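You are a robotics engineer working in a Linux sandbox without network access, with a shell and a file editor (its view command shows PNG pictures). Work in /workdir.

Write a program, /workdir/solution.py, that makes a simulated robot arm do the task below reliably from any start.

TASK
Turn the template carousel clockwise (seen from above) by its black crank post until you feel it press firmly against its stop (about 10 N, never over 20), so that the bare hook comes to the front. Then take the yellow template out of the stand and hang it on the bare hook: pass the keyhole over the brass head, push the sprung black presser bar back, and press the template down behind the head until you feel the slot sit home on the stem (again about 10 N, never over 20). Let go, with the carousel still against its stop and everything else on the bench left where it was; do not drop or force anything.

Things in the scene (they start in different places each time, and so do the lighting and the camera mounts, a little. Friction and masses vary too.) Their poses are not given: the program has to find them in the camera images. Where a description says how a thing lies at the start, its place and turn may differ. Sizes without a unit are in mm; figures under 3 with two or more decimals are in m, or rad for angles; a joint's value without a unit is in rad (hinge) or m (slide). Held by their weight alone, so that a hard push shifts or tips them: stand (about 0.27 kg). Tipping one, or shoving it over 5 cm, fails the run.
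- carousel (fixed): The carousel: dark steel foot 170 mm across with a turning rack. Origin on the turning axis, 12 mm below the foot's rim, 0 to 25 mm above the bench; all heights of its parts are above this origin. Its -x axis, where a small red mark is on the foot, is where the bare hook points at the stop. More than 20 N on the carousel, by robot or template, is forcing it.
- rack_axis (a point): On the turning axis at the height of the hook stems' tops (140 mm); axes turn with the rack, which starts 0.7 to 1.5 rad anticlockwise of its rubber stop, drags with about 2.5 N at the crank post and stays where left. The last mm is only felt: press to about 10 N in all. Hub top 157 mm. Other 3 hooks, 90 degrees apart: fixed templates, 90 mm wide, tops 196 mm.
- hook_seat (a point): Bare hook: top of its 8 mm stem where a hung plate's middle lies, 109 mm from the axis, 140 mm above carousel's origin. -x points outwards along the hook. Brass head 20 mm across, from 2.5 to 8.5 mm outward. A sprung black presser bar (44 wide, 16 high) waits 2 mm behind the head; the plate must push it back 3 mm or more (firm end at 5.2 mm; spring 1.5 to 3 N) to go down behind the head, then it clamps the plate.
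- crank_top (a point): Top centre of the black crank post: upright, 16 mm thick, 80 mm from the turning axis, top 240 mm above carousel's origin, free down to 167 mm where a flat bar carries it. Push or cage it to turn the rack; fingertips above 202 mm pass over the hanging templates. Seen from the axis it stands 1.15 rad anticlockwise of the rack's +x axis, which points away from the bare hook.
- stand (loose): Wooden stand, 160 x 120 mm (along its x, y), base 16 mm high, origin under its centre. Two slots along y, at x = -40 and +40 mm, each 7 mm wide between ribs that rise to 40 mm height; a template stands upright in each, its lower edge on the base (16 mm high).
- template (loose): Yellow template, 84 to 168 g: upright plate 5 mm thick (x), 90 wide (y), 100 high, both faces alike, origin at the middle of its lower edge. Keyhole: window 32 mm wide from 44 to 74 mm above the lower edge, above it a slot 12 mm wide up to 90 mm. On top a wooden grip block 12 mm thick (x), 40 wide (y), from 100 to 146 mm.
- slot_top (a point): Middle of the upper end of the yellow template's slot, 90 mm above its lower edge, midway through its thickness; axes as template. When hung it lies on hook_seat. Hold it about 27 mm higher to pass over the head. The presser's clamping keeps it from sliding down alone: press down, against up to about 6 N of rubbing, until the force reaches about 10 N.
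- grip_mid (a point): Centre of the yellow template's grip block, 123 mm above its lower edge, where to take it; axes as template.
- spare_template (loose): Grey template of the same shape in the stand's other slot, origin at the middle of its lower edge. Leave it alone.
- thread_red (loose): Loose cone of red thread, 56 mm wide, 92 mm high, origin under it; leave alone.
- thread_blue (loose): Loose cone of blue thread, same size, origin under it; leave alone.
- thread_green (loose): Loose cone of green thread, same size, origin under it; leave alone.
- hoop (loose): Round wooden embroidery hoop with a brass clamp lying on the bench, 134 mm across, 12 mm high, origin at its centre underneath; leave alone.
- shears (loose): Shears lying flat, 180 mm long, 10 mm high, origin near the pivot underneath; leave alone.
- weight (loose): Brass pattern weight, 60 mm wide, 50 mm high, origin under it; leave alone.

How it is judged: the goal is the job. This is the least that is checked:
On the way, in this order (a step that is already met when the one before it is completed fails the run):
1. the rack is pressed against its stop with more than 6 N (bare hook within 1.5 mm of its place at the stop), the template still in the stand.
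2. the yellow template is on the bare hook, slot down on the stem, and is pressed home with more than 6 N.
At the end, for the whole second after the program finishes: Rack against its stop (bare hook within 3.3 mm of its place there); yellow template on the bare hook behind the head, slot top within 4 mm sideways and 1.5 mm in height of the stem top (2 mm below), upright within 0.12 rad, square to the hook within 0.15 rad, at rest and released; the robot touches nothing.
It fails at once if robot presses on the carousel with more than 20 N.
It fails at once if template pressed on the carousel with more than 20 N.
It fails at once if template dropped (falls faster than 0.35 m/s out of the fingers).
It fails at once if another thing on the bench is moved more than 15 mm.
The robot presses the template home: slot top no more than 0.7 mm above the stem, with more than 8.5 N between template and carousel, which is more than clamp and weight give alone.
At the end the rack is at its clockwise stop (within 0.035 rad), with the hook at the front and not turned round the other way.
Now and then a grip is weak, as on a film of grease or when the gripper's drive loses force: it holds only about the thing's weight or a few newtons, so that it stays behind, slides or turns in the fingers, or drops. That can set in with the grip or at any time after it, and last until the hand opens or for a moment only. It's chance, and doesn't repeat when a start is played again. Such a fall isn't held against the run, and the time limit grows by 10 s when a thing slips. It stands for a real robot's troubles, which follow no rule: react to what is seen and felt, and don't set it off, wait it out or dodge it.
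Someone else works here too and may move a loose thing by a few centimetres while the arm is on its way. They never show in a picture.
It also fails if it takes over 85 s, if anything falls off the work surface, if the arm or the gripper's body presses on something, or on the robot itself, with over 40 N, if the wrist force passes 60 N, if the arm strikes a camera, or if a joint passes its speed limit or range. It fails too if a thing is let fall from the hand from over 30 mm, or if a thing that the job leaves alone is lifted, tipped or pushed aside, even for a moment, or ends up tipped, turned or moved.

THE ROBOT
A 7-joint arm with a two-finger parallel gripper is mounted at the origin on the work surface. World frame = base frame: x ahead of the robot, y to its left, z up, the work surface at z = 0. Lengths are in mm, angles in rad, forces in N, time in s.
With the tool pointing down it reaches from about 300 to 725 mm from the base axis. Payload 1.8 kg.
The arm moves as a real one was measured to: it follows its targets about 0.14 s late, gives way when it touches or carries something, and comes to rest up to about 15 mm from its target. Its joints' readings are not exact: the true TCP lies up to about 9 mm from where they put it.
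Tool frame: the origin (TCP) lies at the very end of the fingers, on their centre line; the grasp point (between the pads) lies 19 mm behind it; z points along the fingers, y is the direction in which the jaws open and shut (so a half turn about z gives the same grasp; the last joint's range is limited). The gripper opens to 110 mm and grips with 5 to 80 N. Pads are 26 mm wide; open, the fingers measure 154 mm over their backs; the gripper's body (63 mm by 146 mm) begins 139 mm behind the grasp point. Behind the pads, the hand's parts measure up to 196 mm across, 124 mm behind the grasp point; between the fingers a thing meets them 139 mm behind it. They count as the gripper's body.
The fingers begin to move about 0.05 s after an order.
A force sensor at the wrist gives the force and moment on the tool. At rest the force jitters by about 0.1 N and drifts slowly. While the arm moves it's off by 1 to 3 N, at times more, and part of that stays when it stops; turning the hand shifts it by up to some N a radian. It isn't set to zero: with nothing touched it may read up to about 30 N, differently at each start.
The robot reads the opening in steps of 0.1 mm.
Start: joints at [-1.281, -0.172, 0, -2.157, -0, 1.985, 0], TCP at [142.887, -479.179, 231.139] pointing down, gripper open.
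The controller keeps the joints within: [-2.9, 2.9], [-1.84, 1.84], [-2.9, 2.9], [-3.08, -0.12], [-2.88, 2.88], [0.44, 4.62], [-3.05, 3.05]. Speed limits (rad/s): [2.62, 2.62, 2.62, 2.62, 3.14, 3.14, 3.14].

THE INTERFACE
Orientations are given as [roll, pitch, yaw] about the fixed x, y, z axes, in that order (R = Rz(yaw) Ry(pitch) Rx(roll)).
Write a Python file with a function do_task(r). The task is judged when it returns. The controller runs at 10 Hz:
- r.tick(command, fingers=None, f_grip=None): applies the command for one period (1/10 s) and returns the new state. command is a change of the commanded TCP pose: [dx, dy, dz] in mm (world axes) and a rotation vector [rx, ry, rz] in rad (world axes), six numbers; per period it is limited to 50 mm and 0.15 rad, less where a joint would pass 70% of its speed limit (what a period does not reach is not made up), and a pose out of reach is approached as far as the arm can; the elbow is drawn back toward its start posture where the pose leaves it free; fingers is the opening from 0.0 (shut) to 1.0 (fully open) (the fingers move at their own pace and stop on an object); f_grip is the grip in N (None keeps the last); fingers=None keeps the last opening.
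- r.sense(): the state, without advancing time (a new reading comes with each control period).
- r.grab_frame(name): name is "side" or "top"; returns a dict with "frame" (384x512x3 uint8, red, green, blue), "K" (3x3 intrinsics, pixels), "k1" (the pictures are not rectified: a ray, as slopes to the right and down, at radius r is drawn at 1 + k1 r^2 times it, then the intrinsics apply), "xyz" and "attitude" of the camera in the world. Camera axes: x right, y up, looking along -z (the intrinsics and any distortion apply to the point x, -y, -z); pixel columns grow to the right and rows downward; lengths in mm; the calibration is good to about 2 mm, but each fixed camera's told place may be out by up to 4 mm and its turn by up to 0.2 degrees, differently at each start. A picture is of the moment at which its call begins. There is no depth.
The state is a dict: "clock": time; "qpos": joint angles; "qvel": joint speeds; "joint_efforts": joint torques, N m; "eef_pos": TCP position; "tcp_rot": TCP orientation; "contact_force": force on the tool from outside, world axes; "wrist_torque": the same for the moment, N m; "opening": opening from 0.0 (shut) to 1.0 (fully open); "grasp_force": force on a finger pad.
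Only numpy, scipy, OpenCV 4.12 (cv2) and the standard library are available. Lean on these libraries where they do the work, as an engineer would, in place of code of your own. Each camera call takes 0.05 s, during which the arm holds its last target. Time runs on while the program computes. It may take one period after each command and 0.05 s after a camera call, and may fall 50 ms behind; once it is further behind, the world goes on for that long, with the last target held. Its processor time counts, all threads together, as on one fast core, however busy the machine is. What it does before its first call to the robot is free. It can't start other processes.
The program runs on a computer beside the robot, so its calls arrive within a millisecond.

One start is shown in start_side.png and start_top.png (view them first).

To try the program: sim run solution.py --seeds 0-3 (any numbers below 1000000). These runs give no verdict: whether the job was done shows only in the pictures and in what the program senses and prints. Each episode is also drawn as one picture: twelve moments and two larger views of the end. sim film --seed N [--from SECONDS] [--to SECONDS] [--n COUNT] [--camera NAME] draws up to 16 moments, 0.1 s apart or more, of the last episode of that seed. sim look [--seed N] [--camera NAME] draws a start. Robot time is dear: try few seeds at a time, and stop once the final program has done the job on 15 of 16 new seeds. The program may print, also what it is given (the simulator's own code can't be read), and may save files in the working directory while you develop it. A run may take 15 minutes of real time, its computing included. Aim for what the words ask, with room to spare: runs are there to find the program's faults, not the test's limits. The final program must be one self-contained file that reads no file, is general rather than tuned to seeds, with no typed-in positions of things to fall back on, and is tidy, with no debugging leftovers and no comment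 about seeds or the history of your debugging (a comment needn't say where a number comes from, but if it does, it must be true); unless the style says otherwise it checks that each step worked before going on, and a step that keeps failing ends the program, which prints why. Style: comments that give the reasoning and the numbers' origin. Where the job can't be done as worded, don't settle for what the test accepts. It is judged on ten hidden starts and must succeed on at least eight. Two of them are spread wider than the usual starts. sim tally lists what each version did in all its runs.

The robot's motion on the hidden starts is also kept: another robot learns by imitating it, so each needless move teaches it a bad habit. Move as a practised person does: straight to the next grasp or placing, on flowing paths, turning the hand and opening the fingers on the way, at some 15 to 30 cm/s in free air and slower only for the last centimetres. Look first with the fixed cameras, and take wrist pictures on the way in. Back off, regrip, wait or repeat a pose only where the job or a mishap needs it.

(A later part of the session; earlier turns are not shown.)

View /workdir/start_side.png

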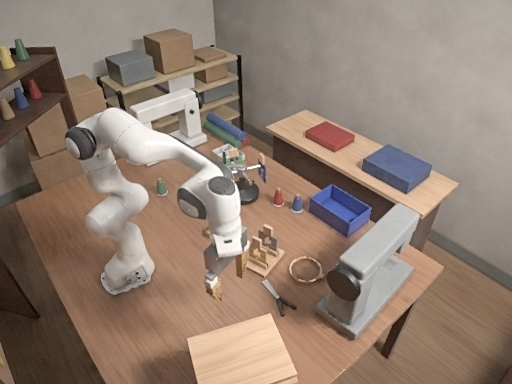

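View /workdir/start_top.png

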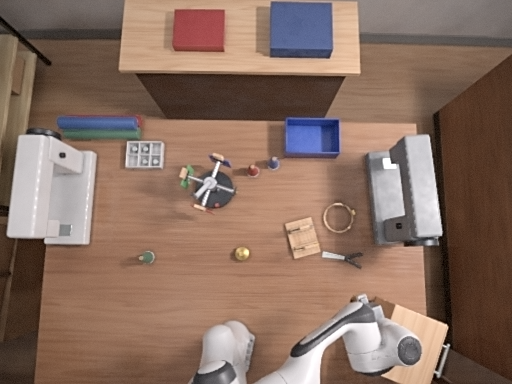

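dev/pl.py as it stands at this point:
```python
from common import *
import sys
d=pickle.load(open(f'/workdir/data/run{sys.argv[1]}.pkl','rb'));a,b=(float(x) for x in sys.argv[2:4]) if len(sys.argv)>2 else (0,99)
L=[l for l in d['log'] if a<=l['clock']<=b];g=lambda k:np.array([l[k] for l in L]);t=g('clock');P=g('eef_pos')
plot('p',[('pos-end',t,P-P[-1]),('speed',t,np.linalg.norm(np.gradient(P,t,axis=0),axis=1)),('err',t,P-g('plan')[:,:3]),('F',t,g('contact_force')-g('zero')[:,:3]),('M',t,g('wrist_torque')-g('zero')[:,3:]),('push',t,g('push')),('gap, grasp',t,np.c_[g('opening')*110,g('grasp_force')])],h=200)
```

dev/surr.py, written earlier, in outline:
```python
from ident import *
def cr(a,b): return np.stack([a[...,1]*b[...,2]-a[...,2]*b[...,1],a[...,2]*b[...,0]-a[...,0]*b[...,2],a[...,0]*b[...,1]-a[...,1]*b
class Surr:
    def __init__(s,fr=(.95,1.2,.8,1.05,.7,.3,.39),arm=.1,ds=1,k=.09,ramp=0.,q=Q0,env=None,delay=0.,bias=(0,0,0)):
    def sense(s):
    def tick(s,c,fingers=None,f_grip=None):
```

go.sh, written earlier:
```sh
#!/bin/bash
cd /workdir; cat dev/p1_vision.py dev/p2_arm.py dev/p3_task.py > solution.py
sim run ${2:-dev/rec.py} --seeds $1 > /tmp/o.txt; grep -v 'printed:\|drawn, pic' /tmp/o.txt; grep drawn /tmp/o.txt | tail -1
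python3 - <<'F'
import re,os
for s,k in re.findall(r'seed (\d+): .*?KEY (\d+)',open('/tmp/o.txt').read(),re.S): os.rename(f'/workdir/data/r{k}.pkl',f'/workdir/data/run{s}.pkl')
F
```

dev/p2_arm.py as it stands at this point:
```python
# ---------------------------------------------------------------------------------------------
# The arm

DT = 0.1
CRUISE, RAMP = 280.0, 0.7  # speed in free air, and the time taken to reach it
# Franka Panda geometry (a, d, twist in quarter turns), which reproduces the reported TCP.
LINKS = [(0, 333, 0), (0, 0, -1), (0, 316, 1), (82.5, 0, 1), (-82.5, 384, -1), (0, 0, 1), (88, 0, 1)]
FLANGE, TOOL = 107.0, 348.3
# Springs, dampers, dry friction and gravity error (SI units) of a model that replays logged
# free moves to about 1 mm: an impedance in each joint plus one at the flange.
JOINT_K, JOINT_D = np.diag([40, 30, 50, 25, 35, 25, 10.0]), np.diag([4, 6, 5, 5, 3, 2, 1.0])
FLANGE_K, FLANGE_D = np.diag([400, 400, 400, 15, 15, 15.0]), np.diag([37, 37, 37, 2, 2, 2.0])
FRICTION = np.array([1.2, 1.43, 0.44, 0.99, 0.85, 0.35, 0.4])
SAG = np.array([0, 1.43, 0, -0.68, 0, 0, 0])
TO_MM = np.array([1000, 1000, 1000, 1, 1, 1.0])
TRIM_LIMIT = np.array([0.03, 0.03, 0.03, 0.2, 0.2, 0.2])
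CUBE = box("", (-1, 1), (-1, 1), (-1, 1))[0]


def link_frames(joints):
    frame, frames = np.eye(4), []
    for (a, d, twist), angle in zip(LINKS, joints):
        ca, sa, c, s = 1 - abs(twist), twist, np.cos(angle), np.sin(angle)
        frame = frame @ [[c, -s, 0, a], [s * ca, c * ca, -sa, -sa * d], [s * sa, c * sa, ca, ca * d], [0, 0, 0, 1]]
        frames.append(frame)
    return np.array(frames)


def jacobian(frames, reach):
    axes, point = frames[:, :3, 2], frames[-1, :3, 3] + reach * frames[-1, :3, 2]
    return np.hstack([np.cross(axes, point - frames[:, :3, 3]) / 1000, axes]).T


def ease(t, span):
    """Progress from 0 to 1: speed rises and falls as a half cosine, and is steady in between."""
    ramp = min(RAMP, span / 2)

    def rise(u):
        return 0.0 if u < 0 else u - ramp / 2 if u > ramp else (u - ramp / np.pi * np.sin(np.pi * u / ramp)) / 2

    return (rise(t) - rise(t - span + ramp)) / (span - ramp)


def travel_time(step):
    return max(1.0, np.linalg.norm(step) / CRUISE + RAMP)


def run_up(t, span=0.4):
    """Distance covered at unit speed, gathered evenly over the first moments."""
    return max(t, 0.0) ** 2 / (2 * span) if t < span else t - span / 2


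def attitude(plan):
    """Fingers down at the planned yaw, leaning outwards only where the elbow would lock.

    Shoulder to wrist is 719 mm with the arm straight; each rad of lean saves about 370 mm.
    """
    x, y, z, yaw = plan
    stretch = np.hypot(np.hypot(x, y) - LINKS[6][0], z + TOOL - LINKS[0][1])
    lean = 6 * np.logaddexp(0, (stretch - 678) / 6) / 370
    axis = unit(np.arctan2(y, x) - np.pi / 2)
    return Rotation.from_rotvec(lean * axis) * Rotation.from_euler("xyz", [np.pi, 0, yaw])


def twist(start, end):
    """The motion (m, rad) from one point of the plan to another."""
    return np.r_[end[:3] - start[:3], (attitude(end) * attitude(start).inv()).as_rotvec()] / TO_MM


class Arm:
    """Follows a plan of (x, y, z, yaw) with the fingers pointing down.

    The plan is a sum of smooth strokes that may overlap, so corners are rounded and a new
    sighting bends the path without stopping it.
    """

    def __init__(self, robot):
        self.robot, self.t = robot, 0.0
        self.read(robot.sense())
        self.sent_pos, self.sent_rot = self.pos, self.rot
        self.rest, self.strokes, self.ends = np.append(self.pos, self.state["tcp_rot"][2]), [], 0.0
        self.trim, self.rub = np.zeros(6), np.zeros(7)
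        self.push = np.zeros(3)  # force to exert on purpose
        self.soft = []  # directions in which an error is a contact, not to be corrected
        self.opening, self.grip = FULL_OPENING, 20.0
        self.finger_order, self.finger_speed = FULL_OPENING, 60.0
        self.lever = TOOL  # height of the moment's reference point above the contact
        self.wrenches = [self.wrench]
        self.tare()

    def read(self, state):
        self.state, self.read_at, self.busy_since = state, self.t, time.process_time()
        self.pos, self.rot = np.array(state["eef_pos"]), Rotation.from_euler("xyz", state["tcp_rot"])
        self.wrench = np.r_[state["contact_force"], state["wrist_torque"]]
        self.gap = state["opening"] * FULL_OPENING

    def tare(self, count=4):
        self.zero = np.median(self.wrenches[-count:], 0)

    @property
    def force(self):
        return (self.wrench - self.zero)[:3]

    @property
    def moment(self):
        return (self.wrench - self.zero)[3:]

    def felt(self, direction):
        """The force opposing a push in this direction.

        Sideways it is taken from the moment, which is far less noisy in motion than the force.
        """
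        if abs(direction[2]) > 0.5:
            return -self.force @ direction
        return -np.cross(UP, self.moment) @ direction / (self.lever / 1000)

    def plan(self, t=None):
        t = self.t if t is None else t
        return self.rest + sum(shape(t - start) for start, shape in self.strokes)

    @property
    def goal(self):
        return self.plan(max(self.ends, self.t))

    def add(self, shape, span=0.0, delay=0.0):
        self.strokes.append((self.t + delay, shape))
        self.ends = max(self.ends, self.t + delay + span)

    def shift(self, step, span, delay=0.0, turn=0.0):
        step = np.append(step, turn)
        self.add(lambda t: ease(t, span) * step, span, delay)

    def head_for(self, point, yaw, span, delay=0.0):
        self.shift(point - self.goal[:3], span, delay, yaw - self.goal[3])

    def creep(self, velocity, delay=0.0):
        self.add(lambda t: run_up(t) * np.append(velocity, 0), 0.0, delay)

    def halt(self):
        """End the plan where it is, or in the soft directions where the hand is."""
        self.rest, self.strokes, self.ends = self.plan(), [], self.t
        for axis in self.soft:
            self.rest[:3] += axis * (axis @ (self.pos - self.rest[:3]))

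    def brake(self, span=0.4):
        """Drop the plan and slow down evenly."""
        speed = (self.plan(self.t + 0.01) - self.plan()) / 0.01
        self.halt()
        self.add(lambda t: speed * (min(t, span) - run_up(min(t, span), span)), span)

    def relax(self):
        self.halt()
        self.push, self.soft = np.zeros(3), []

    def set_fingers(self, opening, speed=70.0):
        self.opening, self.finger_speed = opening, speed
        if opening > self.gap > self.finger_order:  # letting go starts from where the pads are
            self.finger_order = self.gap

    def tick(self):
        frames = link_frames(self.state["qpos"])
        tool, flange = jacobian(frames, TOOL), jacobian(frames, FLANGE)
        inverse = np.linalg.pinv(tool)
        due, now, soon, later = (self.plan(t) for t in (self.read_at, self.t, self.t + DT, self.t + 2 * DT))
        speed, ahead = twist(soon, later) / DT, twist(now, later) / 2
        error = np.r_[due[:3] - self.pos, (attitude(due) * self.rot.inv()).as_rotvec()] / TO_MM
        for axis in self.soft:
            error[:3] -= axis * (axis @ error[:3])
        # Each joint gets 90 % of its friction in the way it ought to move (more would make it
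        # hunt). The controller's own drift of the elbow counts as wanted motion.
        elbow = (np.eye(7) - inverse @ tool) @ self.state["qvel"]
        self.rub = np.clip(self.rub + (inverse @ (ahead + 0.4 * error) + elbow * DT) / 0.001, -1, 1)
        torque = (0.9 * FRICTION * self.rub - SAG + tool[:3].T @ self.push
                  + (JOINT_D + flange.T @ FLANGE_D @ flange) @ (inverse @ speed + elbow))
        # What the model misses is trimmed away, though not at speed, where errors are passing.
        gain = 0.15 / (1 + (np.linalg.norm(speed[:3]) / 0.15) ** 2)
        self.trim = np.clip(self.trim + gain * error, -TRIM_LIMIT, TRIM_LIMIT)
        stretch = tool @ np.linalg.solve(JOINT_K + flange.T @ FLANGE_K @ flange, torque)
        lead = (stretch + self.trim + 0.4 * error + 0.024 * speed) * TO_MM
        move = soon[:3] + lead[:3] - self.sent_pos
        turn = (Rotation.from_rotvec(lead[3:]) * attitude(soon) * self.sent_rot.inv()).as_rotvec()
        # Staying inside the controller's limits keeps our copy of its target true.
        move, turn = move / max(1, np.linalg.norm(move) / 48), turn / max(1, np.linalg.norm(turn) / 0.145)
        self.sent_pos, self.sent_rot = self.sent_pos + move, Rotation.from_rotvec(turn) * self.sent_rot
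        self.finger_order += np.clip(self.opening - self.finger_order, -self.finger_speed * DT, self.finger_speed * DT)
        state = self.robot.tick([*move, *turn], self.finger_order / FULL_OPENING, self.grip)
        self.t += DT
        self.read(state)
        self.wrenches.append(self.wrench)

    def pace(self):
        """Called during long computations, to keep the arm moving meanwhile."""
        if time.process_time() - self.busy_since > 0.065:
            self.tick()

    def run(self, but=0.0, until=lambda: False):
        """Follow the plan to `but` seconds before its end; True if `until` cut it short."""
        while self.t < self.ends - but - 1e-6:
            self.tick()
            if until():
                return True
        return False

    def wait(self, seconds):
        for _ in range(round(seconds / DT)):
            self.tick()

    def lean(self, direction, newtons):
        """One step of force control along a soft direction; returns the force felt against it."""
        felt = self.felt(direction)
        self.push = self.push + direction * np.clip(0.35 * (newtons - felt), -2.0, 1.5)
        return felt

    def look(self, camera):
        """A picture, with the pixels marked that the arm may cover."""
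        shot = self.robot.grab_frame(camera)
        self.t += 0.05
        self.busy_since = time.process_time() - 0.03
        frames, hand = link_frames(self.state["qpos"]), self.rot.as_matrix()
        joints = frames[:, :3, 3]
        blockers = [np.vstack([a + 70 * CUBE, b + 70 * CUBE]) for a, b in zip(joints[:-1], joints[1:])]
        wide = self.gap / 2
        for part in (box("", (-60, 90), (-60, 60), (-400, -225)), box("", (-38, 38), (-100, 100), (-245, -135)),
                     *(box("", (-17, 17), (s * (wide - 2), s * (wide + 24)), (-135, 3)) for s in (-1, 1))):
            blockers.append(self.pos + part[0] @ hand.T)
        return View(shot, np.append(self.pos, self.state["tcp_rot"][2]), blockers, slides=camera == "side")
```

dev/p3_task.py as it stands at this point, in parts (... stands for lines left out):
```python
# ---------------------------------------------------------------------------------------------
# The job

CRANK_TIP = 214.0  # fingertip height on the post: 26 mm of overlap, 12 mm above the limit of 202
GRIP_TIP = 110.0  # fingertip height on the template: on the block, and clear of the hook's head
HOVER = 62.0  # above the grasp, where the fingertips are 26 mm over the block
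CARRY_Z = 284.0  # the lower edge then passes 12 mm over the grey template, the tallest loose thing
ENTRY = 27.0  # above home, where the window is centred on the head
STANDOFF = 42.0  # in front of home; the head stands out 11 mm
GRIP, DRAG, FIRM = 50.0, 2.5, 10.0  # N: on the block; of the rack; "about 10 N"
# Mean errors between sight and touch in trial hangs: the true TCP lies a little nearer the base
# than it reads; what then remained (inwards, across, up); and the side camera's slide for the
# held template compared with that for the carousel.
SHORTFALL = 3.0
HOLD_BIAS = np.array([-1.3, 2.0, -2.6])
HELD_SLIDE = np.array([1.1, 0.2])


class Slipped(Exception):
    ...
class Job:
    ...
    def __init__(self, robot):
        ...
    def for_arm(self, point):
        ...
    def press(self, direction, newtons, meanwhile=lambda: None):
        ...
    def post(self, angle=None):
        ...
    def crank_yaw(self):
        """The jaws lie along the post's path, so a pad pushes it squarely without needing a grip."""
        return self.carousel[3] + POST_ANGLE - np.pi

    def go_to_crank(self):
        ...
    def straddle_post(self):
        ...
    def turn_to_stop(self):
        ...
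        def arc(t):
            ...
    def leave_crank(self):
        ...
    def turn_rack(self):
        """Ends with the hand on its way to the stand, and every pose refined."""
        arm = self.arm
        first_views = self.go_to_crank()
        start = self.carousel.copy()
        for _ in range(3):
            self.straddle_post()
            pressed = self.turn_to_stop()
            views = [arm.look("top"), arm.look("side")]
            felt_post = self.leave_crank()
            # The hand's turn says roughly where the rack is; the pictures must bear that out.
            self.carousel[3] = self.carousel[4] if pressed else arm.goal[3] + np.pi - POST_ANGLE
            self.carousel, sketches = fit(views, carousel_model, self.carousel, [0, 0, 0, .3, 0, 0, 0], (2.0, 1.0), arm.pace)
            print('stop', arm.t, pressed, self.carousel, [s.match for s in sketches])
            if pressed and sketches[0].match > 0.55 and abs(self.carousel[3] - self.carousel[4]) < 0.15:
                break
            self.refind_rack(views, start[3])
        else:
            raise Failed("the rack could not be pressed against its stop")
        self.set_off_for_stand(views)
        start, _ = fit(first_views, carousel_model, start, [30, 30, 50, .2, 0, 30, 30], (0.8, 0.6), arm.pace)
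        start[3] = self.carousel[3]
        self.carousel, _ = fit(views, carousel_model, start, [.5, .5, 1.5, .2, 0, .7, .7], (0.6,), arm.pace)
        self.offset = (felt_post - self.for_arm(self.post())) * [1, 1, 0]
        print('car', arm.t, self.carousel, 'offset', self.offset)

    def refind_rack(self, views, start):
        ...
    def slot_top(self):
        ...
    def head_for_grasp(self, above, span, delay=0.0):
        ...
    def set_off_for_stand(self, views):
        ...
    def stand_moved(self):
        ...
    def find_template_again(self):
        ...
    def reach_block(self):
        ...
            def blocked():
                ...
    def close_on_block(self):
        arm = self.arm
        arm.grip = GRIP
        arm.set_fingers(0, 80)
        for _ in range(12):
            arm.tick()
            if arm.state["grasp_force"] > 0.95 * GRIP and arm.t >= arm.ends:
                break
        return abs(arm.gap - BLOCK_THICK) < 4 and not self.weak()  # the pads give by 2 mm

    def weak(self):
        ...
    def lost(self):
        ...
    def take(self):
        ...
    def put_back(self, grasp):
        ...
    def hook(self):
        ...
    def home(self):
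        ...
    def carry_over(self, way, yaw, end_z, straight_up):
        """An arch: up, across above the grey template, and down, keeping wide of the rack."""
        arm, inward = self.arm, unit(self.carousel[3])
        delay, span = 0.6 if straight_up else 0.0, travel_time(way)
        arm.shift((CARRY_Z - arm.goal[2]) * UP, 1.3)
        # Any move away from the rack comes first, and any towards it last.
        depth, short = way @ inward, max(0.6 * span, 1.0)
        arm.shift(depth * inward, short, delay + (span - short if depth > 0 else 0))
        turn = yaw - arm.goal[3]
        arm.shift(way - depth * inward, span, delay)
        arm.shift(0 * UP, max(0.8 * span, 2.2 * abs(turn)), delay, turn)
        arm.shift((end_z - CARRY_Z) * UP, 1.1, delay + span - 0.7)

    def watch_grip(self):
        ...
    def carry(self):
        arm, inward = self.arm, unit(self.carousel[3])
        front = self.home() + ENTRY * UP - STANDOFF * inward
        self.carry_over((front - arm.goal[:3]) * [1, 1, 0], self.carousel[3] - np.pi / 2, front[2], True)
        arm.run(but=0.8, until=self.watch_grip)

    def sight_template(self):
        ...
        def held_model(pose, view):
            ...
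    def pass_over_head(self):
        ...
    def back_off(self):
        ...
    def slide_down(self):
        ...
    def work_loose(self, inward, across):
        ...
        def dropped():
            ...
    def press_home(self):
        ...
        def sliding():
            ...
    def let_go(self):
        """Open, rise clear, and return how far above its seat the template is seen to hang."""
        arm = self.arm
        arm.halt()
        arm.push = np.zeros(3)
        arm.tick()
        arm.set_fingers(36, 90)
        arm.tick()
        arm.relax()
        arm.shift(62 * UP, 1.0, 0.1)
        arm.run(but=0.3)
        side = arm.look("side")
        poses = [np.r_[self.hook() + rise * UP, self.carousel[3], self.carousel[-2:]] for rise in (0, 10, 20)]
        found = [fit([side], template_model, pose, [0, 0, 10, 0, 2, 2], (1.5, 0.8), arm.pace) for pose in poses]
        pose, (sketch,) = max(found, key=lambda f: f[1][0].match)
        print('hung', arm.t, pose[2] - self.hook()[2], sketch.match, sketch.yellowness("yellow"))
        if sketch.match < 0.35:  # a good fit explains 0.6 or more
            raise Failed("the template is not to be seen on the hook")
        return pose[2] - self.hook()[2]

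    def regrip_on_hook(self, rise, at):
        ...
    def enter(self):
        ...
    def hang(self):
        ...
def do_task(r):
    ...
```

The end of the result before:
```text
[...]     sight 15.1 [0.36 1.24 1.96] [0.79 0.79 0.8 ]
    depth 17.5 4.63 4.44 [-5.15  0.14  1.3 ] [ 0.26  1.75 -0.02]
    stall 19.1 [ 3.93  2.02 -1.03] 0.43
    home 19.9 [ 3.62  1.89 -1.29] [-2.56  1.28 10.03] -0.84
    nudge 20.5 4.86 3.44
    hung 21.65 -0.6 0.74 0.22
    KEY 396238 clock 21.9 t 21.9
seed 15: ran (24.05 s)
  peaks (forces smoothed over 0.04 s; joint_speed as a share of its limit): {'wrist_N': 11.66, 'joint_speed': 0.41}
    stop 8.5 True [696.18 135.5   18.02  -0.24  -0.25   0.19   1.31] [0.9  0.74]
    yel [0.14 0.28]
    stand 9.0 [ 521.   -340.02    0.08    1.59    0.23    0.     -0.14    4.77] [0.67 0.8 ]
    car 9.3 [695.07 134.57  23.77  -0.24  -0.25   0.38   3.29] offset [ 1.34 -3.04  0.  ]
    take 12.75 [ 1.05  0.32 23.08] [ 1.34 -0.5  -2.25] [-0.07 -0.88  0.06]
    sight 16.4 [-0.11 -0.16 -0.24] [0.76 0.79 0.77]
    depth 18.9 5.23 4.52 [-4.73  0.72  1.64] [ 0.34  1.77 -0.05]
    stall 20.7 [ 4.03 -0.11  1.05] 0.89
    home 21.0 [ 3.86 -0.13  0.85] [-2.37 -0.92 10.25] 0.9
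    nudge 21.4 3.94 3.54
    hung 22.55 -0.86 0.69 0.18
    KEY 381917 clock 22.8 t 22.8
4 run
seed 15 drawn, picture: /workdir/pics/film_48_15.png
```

```bash
cd /workdir/dev; python3 pl.py 15
```

View /workdir/pics/p.png

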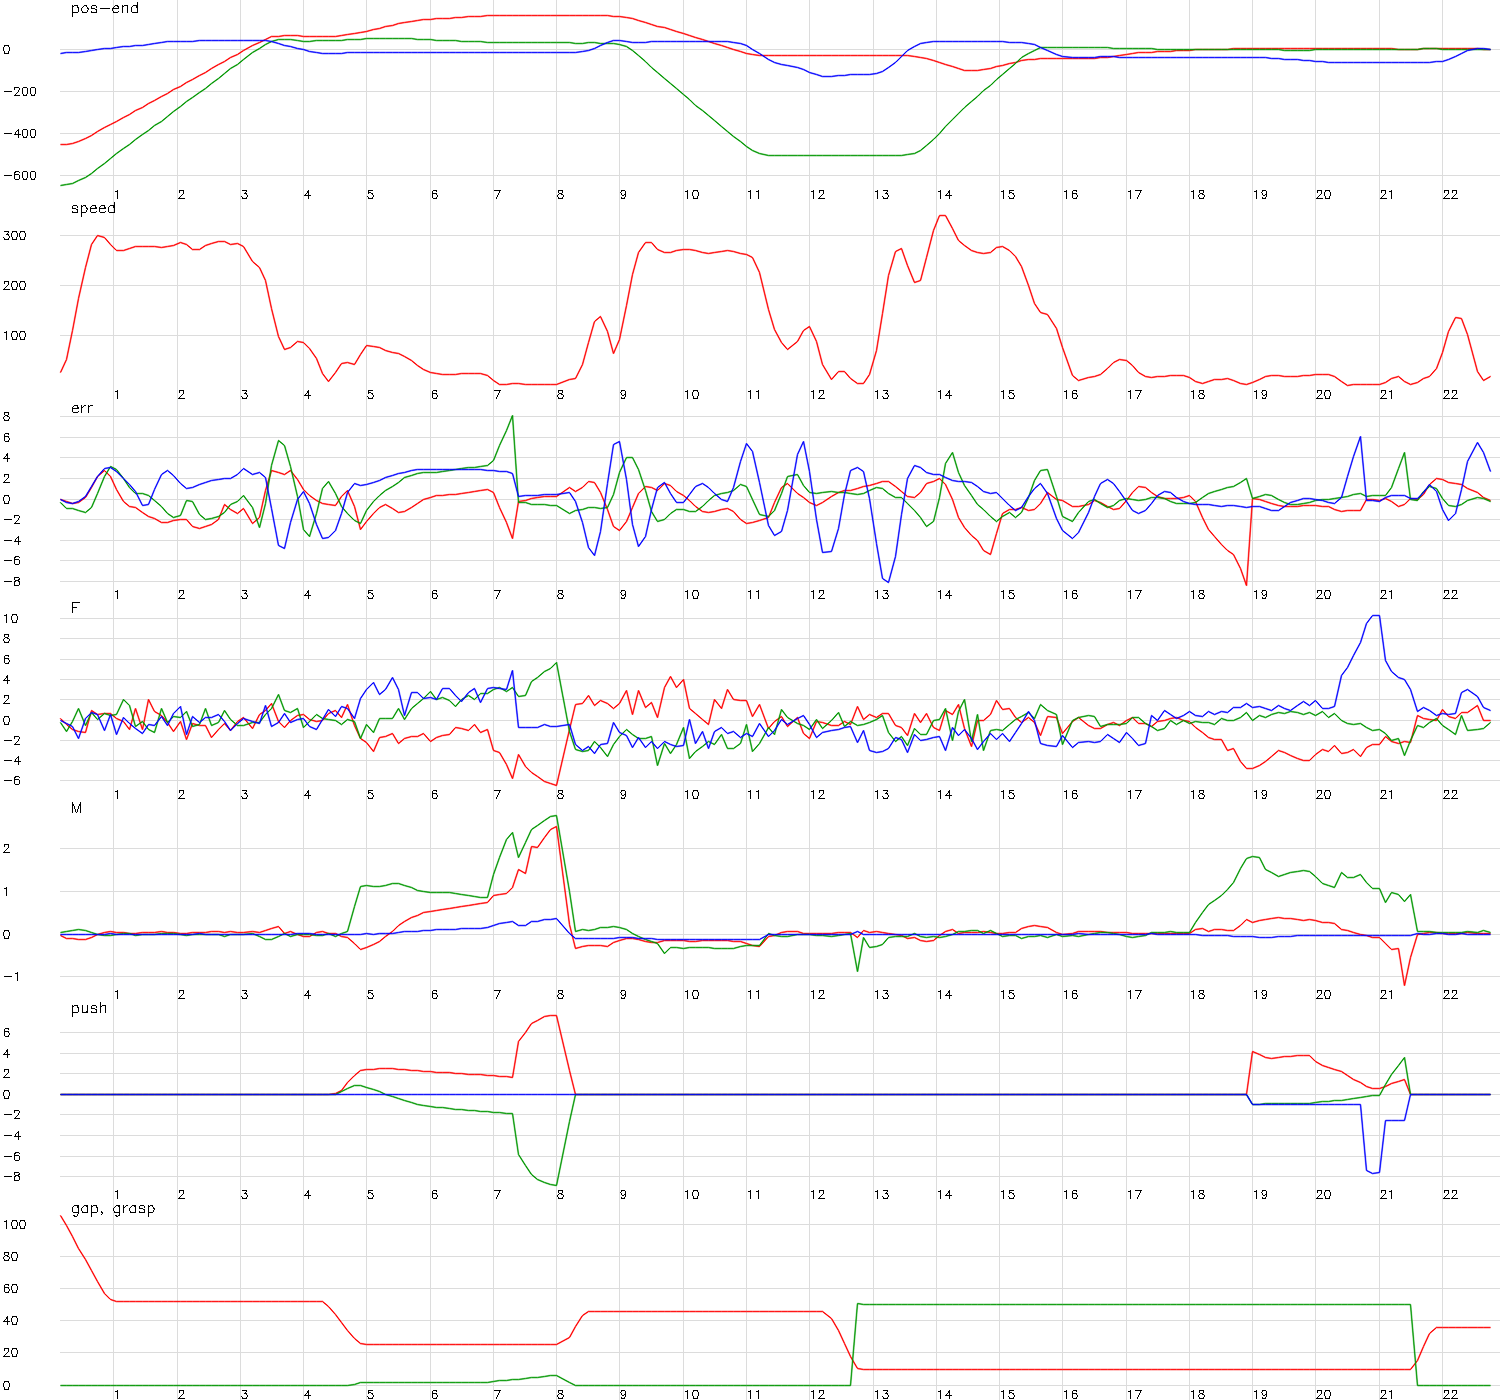

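```bash
cd /workdir/dev; python3 - <<'E'
t=open('p2_arm.py').read()
t=t.replace('''        # What the model misses''','''        torque += flange[:3].T @ (G['m'] * (G['a']*(later - 2 * soon + now)+(1-G['a'])*(self.plan(self.t+.3)-2*later+soon))[:3] / DT ** 2 / 1000)
        # What the model misses''').replace("0.024 * speed","G['l'] * speed").replace("DT = 0.1\n","DT = 0.1\nG=dict(m=np.array([0,0,0.]),a=1,l=.024)\n")
open('/tmp/p2.py','w').write(open('p1_vision.py').read()+t)
E
cat > tc2.py <<'E'
from surr import *
import sys;sys.path.insert(0,'/tmp');import p2 as A
from multiprocessing import Pool
def test(g):
    A.G.update(g);np.random.seed(0)
    S=Surr(fr=np.array([1.206,1.431,.435,.988,.845,.345,.405]),arm=.061,ds=1.03,k=.097,delay=.018,bias=(1.43,-.68,0))
    a=A.Arm(S);L=[]
    def run(b=0): a.run(b,lambda:L.append(a.pos-a.plan()[:3]))
    P=lambda *x:np.array(x,float)
    a.head_for(P(570,200,287),-.8,3.5);run(.5);a.head_for(P(570,200,226),-.8,1.1);run();a.head_for(P(660,200,226),-1.9,1.8);run()
    a.shift(P(0,0,50),.8);a.head_for(P(480,-280,276),-1.5,2.5,.4);a.shift(P(0,0,-88),1.1,2);run(.5);a.shift(P(0,0,-62),1.1);run();a.shift(P(0,0,0),.5);run()
    a.shift(P(0,0,158),1.3);a.head_for(P(470,130,284),-1.6,2.2,.6);a.shift(P(0,0,-80),1.1,2.1);run();a.shift(P(30,0,0),1.5);run()
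    L=np.array(L);return g,L.std(0),np.abs(L).max(0)
G=[dict(m=np.array(m),a=a,l=l) for m in ((0,0,0),(3,3,3),(5,5,5),(7,7,7)) for a in (1,.5,0) for l in (.024,.01) if not(m[0]==0 and a!=1)]
for r in Pool(4).map(test,G): print(*r)
E
OMP_NUM_THREADS=1 python3 tc2.py
```

```text
{'m': array([0, 0, 0]), 'a': 1, 'l': 0.024} [0.809 0.987 1.352] [2.309 2.978 3.122]
{'m': array([0, 0, 0]), 'a': 1, 'l': 0.01} [1.015 1.513 1.692] [3.006 4.26  5.271]
{'m': array([3, 3, 3]), 'a': 1, 'l': 0.024} [0.865 0.949 0.895] [2.688 3.748 3.053]
{'m': array([3, 3, 3]), 'a': 1, 'l': 0.01} [1.06  1.443 1.257] [3.139 4.042 3.103]
{'m': array([3, 3, 3]), 'a': 0.5, 'l': 0.024} [0.842 0.992 0.992] [2.667 3.697 3.124]
{'m': array([3, 3, 3]), 'a': 0.5, 'l': 0.01} [1.065 1.567 1.436] [3.138 4.536 3.926]
{'m': array([3, 3, 3]), 'a': 0, 'l': 0.024} [0.845 1.094 1.165] [2.627 3.641 3.195]
{'m': array([3, 3, 3]), 'a': 0, 'l': 0.01} [1.088 1.72  1.649] [3.137 5.029 4.747]
{'m': array([5, 5, 5]), 'a': 1, 'l': 0.024} [1.047 1.462 1.168] [3.056 5.651 3.863]
{'m': array([5, 5, 5]), 'a': 1, 'l': 0.01} [1.215 1.803 1.402] [3.229 5.411 4.036]
{'m': array([5, 5, 5]), 'a': 0.5, 'l': 0.024} [1.006 1.482 1.239] [3.037 5.638 3.981]
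{'m': array([5, 5, 5]), 'a': 0.5, 'l': 0.01} [1.211 1.948 1.624] [3.378 5.954 4.686]
{'m': array([5, 5, 5]), 'a': 0, 'l': 0.024} [1.022 1.619 1.492] [3.097 5.577 4.517]
{'m': array([5, 5, 5]), 'a': 0, 'l': 0.01} [1.253 2.171 1.949] [3.59  6.569 5.622]
{'m': array([7, 7, 7]), 'a': 1, 'l': 0.024} [1.306 2.096 1.695] [4.271 7.578 5.516]
{'m': array([7, 7, 7]), 'a': 1, 'l': 0.01} [1.44  2.336 1.819] [3.495 7.013 6.329]
{'m': array([7, 7, 7]), 'a': 0.5, 'l': 0.024} [1.238 2.089 1.718] [4.354 7.57  5.243]
{'m': array([7, 7, 7]), 'a': 0.5, 'l': 0.01} [1.419 2.47  2.018] [3.792 7.731 6.544]
{'m': array([7, 7, 7]), 'a': 0, 'l': 0.024} [1.267 2.248 2.008] [4.44  7.555 6.342]
{'m': array([7, 7, 7]), 'a': 0, 'l': 0.01} [1.473 2.732 2.402] [4.091 8.547 7.647]
```

```bash
cd /workdir/dev; python3 - <<'E'
t=open('p2_arm.py').read()
t=t.replace('''        # What the model misses''','''        torque += flange[:3].T @ (MASS * (later - 2 * soon + now)[:3] / DT ** 2 / 1000)
        # What the model misses''').replace("TO_MM =","MASS = np.array([1.5, 1.5, 4.0])  # kg allowed for along x, y, z when speeding up or slowing down\nTO_MM =").replace("280.0, 0.7","265.0, 0.7")
open('p2_arm.py','w').write(t)
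t=open('p3_task.py').read()
t=t.replace('''        """The jaws lie along the post's path, so a pad pushes it squarely without needing a grip."""
        return self.carousel[3] + POST_ANGLE - np.pi''','''        """The jaws lie along the post's path, so a pad pushes it squarely without needing a grip."""
        return self.carousel[3] + POST_ANGLE - np.pi + CAGE_LAG''')
t=t.replace("arm.goal[3] + np.pi - POST_ANGLE","arm.goal[3] + np.pi - POST_ANGLE")
t=t.replace("GRIP_TIP = 110.0","CAGE_LAG = 0.1  # the post trails the hand by the cage's play and the arm's give, some 8 mm\nGRIP_TIP = 110.0")
t=t.replace("(felt_post - self.for_arm(self.post()))","(felt_post - self.post())")
t=t.replace("the true TCP lies a little nearer the base\n# than it reads; what then remained (inwards, across, up); and the side camera's slide for the\n# held template compared with that for the carousel.","at stand and hook the TCP falls short,\n# radially, of what the crank suggests; what then remained (inwards, across, up); and the side\n# camera's slide for the held template compared with that for the carousel.")
t=t.replace('''        # Any move away from the rack comes first, and any towards it last.
        depth, short = way @ inward, max(0.6 * span, 1.0)
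''','''        # A line up to 0.2 rad off the hook's face clears the rack. Of a steeper one, the excess is
        # covered first when it leads away from the rack, and last when it leads towards it.
        slack, short = 0.2 * np.linalg.norm(way), max(0.6 * span, 1.0)
        depth = way @ inward - np.clip(way @ inward, -slack, slack)
''')
t=t.replace('''        arm.run(but=0.8, until=self.watch_grip)''','''        arm.shift(13 * inward, 1.1, arm.ends - arm.t - 0.4)  # rounds the corner into the approach
        arm.run(but=1.5, until=self.watch_grip)''')
t=t.replace("arm.set_fingers(0, 80)","arm.set_fingers(0, 60)")
t=t.replace("        arm.shift(62 * UP, 1.0, 0.1)\n        arm.run(but=0.3)","        arm.shift(62 * UP, 1.1, 0.1)\n        arm.run(but=0.3)")
open('p3_task.py','w').write(t)
E
cd ..; dev/go.sh 16-27 | grep -v 'yel \|   stand \|KEY'; sim tally | tail -3
```

```text
seed 16: ran (22.65 s)
  peaks (forces smoothed over 0.04 s; joint_speed as a share of its limit): {'wrist_N': 11.91, 'joint_speed': 0.33}
    stop 8.1 True [660.94  72.78   7.49  -0.09  -0.12  -1.07  -0.5 ] [0.9  0.76]
    car 8.8 [661.63  73.35   4.23  -0.09  -0.12  -1.49  -3.06] offset [5.99 5.89 0.  ]
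    take 11.85 [ 0.32  0.23 20.21] [ 0.64  0.1  -0.65] [ 0.06 -0.14  0.01]
    sight 14.6 [-0.68  0.35  0.2 ] [0.86 0.86 0.82]
    depth 17.0 3.0 4.47 [-4.39  0.49  1.28] [0.18 1.77 0.01]
    stall 18.8 [ 1.86 -0.16  0.48] 0.37
    home 19.2 [ 1.62 -0.16  0.25] [-2.31  0.03 10.2 ] 0.36
    nudge 19.9 4.07 2.93
    hung 21.15 2.33 0.79 0.2
seed 17: ran (23.95 s)
  peaks (forces smoothed over 0.04 s; joint_speed as a share of its limit): {'wrist_N': 11.62, 'joint_speed': 0.33}
    stop 8.3 True [636.79  78.04  14.18  -0.09  -0.08   4.84   1.14] [0.91 0.79]
    car 9.1 [636.9   77.99  14.71  -0.09  -0.08   4.73   0.61] offset [ 6.27 -3.35  0.  ]
    take 12.75 [ 0.69  0.61 20.72] [ 1.33 -0.8   0.12] [-0.08 -0.16  0.01]
    sight 16.2 [0.68 1.06 1.11] [0.6  0.65 0.64]
    depth 18.6 2.67 4.52 [-4.6   0.15  1.98] [0.11 1.8  0.07]
    stall 20.1 [ 1.49 -0.17  0.74] 0.02
    home 20.7 [ 1.3  -0.18  0.37] [-2.75  0.16 10.23] 0.1
    nudge 21.2 2.17 3.71
    hung 22.35 -0.02 0.71 0.17
seed 18: ran (23.65 s)
  peaks (forces smoothed over 0.04 s; joint_speed as a share of its limit): {'wrist_N': 12.05, 'joint_speed': 0.36}
    stop 8.5 True [613.59 156.77   9.54  -0.25  -0.28  -4.21  -4.02] [0.89 0.81]
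    car 9.3 [613.74 157.08   9.05  -0.25  -0.28  -4.53  -4.78] offset [2.74 0.15 0.  ]
    take 12.55 [ 0.38  0.   20.17] [ 0.48  0.52 -1.27] [-0.02 -0.15  0.04]
    sight 15.9 [-0.56  0.39  0.04] [0.71 0.6  0.68]
    depth 18.2 2.88 4.36 [-4.11  1.17  2.01] [ 0.41  1.69 -0.05]
    stall 19.7 [ 1.92 -0.12  0.74] 1.08
    home 20.2 [ 1.68 -0.23  0.45] [-2.34  0.59 10.03] 0.39
    nudge 20.9 4.65 3.79
    hung 22.05 0.89 0.74 0.16
seed 19: ran (24.75 s)
  peaks (forces smoothed over 0.04 s; joint_speed as a share of its limit): {'wrist_N': 11.49, 'joint_speed': 0.41}
    stop 8.3 True [616.29 191.56  10.26  -0.27  -0.24   0.29   0.47] [0.92 0.82]
    car 9.1 [616.47 191.68   9.06  -0.27  -0.24  -0.11  -0.24] offset [ 0.62 -2.36  0.  ]
    take 12.55 [ 0.21  0.07 20.08] [ 1.75  0.91 -0.91] [ 0.02 -0.17  0.01]
    sight 15.9 [0.25 0.34 0.31] [0.7  0.57 0.65]
    depth 18.2 3.22 4.42 [-4.08  0.82  1.19] [0.45 1.7  0.01]
    stall 20.5 [ 1.79  0.7  -5.38] 0.83
    home 21.4 [ 0.79  0.3  -5.49] [-1.82  1.68 10.25] -1.22
    nudge 22.0 3.84 3.58
    hung 23.25 -2.27 0.7 0.1
seed 20: ran (24.25 s)
  peaks (forces smoothed over 0.04 s; joint_speed as a share of its limit): {'wrist_N': 11.57, 'joint_speed': 0.31}
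    stop 8.0 True [605.81 113.91   7.65   0.01  -0.     0.37   2.68] [0.93 0.78]
    car 8.9 [606.02 114.3    4.43   0.01  -0.    -0.06   1.01] offset [4.62 5.72 0.  ]
    take 12.65 [ 0.08 -0.07 20.34] [-0.07  0.69 -0.65] [ 0.01 -0.07  0.02]
    sight 16.3 [-0.43  0.9   1.23] [0.59 0.64 0.62]
    depth 18.7 2.75 4.54 [-5.   -0.5   1.17] [-0.04  1.81  0.01]
    stall 20.6 [ 1.48 -0.1  -0.04] 0.42
    home 21.0 [ 1.28 -0.09 -0.19] [-2.75 -0.84  9.8 ] 0.65
    nudge 21.5 2.32 3.74
    hung 22.75 -1.2 0.71 0.14
seed 21: ran (23.55 s)
  peaks (forces smoothed over 0.04 s; joint_speed as a share of its limit): {'wrist_N': 11.19, 'joint_speed': 0.38}
    stop 8.2 True [641.94 145.95  16.83  -0.26  -0.28  -1.21   7.3 ] [0.93 0.82]
    car 9.0 [641.56 145.45  19.02  -0.26  -0.28  -1.29   8.64] offset [-3.16 -4.23  0.  ]
    take 12.45 [ 0.37 -0.1  20.2 ] [-0.07  0.03 -1.41] [ 0.04 -0.24 -0.  ]
    sight 15.7 [0.75 1.39 0.21] [0.75 0.85 0.74]
    depth 18.1 2.64 4.72 [-4.93  1.29  1.4 ] [0.45 1.83 0.06]
    stall 19.9 [ 1.55 -0.28  1.25] 0.84
    home 20.3 [ 1.36 -0.3   1.05] [-2.43 -0.1  10.18] 0.8
    nudge 20.8 2.73 2.82
    hung 21.95 2.07 0.69 0.12
seed 22: ran (22.85 s)
  peaks (forces smoothed over 0.04 s; joint_speed as a share of its limit): {'wrist_N': 11.63, 'joint_speed': 0.29}
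    stop 8.2 True [637.57  99.87   6.98   0.09   0.1   -3.49   2.41] [0.89 0.78]
    car 9.0 [638.03 100.06   3.96   0.09   0.1   -3.55   1.48] offset [3.75 3.26 0.  ]
    take 12.05 [ 0.5   0.55 20.36] [-0.6  -0.5  -0.58] [-0.07 -0.2   0.01]
    sight 14.9 [-0.64  0.39  0.21] [0.76 0.7  0.67]
    depth 17.3 2.65 4.53 [-4.88 -0.57  1.47] [-0.15  1.8   0.  ]
    stall 19.2 [ 1.42 -0.08  0.33] 0.12
    home 19.6 [ 1.23 -0.08  0.16] [-2.8  -0.43 10.2 ] 0.21
    nudge 20.1 1.59 2.83
    hung 21.25 0.13 0.75 0.1
seed 23: ran (23.55 s)
  peaks (forces smoothed over 0.04 s; joint_speed as a share of its limit): {'wrist_N': 11.33, 'joint_speed': 0.35}
    stop 8.1 True [632.54 141.19   8.87  -0.24  -0.24  -8.51   6.47] [0.93 0.8 ]
    car 8.9 [632.94 141.69   5.62  -0.24  -0.24  -8.85   5.05] offset [0.76 5.25 0.  ]
    take 12.25 [ 0.94  0.3  20.61] [0.4  0.66 0.01] [-0.04 -0.33  0.04]
    sight 15.7 [0.03 0.59 1.42] [0.72 0.8  0.76]
    depth 18.1 3.07 4.55 [-4.63  1.15  1.56] [0.39 1.77 0.06]
    stall 19.7 [ 1.77 -0.26 -1.23] 0.53
    home 20.2 [ 1.55 -0.33 -1.57] [-2.12  0.4  10.13] 0.23
    nudge 20.8 3.52 3.38
    hung 22.05 -1.1 0.68 0.14
seed 24: ran (34.5 s)
  peaks (forces smoothed over 0.04 s; joint_speed as a share of its limit): {'wrist_N': 11.88, 'joint_speed': 0.29}
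    stop 8.3 True [635.15 134.65  17.22   0.12   0.08   6.94   4.76] [0.94 0.77]
    car 9.1 [634.76 134.33  18.13   0.12   0.08   7.16   5.44] offset [ 8.33 -3.1   0.  ]
    take 13.05 [ 0.31  0.46 20.7 ] [ 0.41 -0.7   0.09] [-0.15 -0.2  -0.02]
    The grip failed; taking the template afresh.
    again [ 446.06 -376.92   -0.62    0.79   -0.13    0.      9.13    8.49] [0.63 0.59] 0.18 0.18
    take 15.7 [ 0.48  0.03 20.34] [0.05 0.17 0.53] [ 0.05  0.05 -0.01]
    The grip failed; taking the template afresh.
    again [ 445.77 -376.92   -0.62    0.55    0.5     0.      9.13    8.49] [0.61 0.59] 0.19 0.18
    take 17.95 [ 0.36  0.06 19.9 ] [ 0.15 -0.07 -0.99] [-0.05 -0.05 -0.01]
    The grip failed; taking the template afresh.
    again [ 445.79 -376.94   -0.61    7.87    0.49    0.      9.13    8.49] [0.57 0.55] 0.17 0.18
    take 23.0 [ 0.61  0.17 19.68] [ 0.44 -0.05  1.28] [-0.15 -0.19 -0.02]
    sight 26.75 [-0.18  0.84  0.37] [0.57 0.58 0.63]
    depth 29.15 2.58 4.52 [-4.55 -0.51  1.15] [-0.21  1.79  0.  ]
    stall 30.65 [1.37 0.   0.98] -0.1
    home 31.35 [1.18 0.   0.65] [-2.29 -0.39 10.44] -0.09
    nudge 31.75 0.69 2.96
    hung 33.0 -0.73 0.73 0.19
seed 25: ran (8.9 s)
  peaks (forces smoothed over 0.04 s; joint_speed as a share of its limit): {'wrist_N': 9.27, 'joint_speed': 0.27}
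    stop 6.9 True [594.22  48.65   7.05  -0.07  -0.08   3.99  -5.28] [0.92 0.6 ]
    Stopped: the stand was not found
seed 26: ran (23.65 s)
  peaks (forces smoothed over 0.04 s; joint_speed as a share of its limit): {'wrist_N': 12.12, 'joint_speed': 0.27}
    stop 7.9 True [577.29  93.6    6.68   0.18   0.16   1.65  -0.8 ] [0.89 0.73]
    car 8.7 [577.61  94.18   2.96   0.18   0.16   1.3   -3.34] offset [9.05 3.19 0.  ]
    take 12.15 [ 0.17  0.05 20.33] [-0.29 -0.39 -0.84] [-0.   -0.09  0.01]
    sight 15.3 [-0.41  1.53  0.11] [0.73 0.78 0.79]
    depth 17.7 2.27 4.75 [-4.93 -0.56  1.26] [-0.27  1.87 -0.02]
    stall 19.5 [1.23 0.23 0.9 ] -0.22
    home 20.2 [0.94 0.25 0.7 ] [-2.   -0.07  9.68] -0.09
    nudge 20.9 4.81 3.54
    hung 22.05 2.72 0.8 0.26
seed 27: ran (23.75 s)
  peaks (forces smoothed over 0.04 s; joint_speed as a share of its limit): {'wrist_N': 11.37, 'joint_speed': 0.28}
    stop 7.9 True [624.25 148.96   9.81   0.26   0.24  -7.25   5.19] [0.91 0.74]
    car 8.8 [624.69 149.37   6.08   0.27   0.24  -7.72   3.48] offset [1.17 6.27 0.  ]
    take 12.25 [-0.64 -0.04 20.58] [-0.87  0.24  0.85] [0.03 0.12 0.02]
    sight 15.5 [-0.52  0.86 -0.7 ] [0.67 0.64 0.62]
    depth 17.9 2.29 4.65 [-4.69 -0.94  1.86] [-0.44  1.8  -0.05]
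    stall 19.7 [ 1.25 -0.03  1.92] 0.03
    home 20.5 [0.94 0.   1.74] [-1.27 -0.29  9.6 ] 0.15
    nudge 21.0 2.87 2.94
    hung 22.25 -0.61 0.73 0.18
12 run
seed 27 drawn, picture: /workdir/pics/film_60_27.png
version 6, dev/probe.py: 12 runs, on seeds 0,4-5,7-15; peak wrist force 14 N, highest fall 0 mm, largest shift of a thing to be left alone 10 mm
version 7, dev/rec.py: 16 runs, on seeds 0,11-12,15-27; peak wrist force 12 N, highest fall 9 mm, largest shift of a thing to be left alone 10 mm
The program as it stands hasn't run.
```

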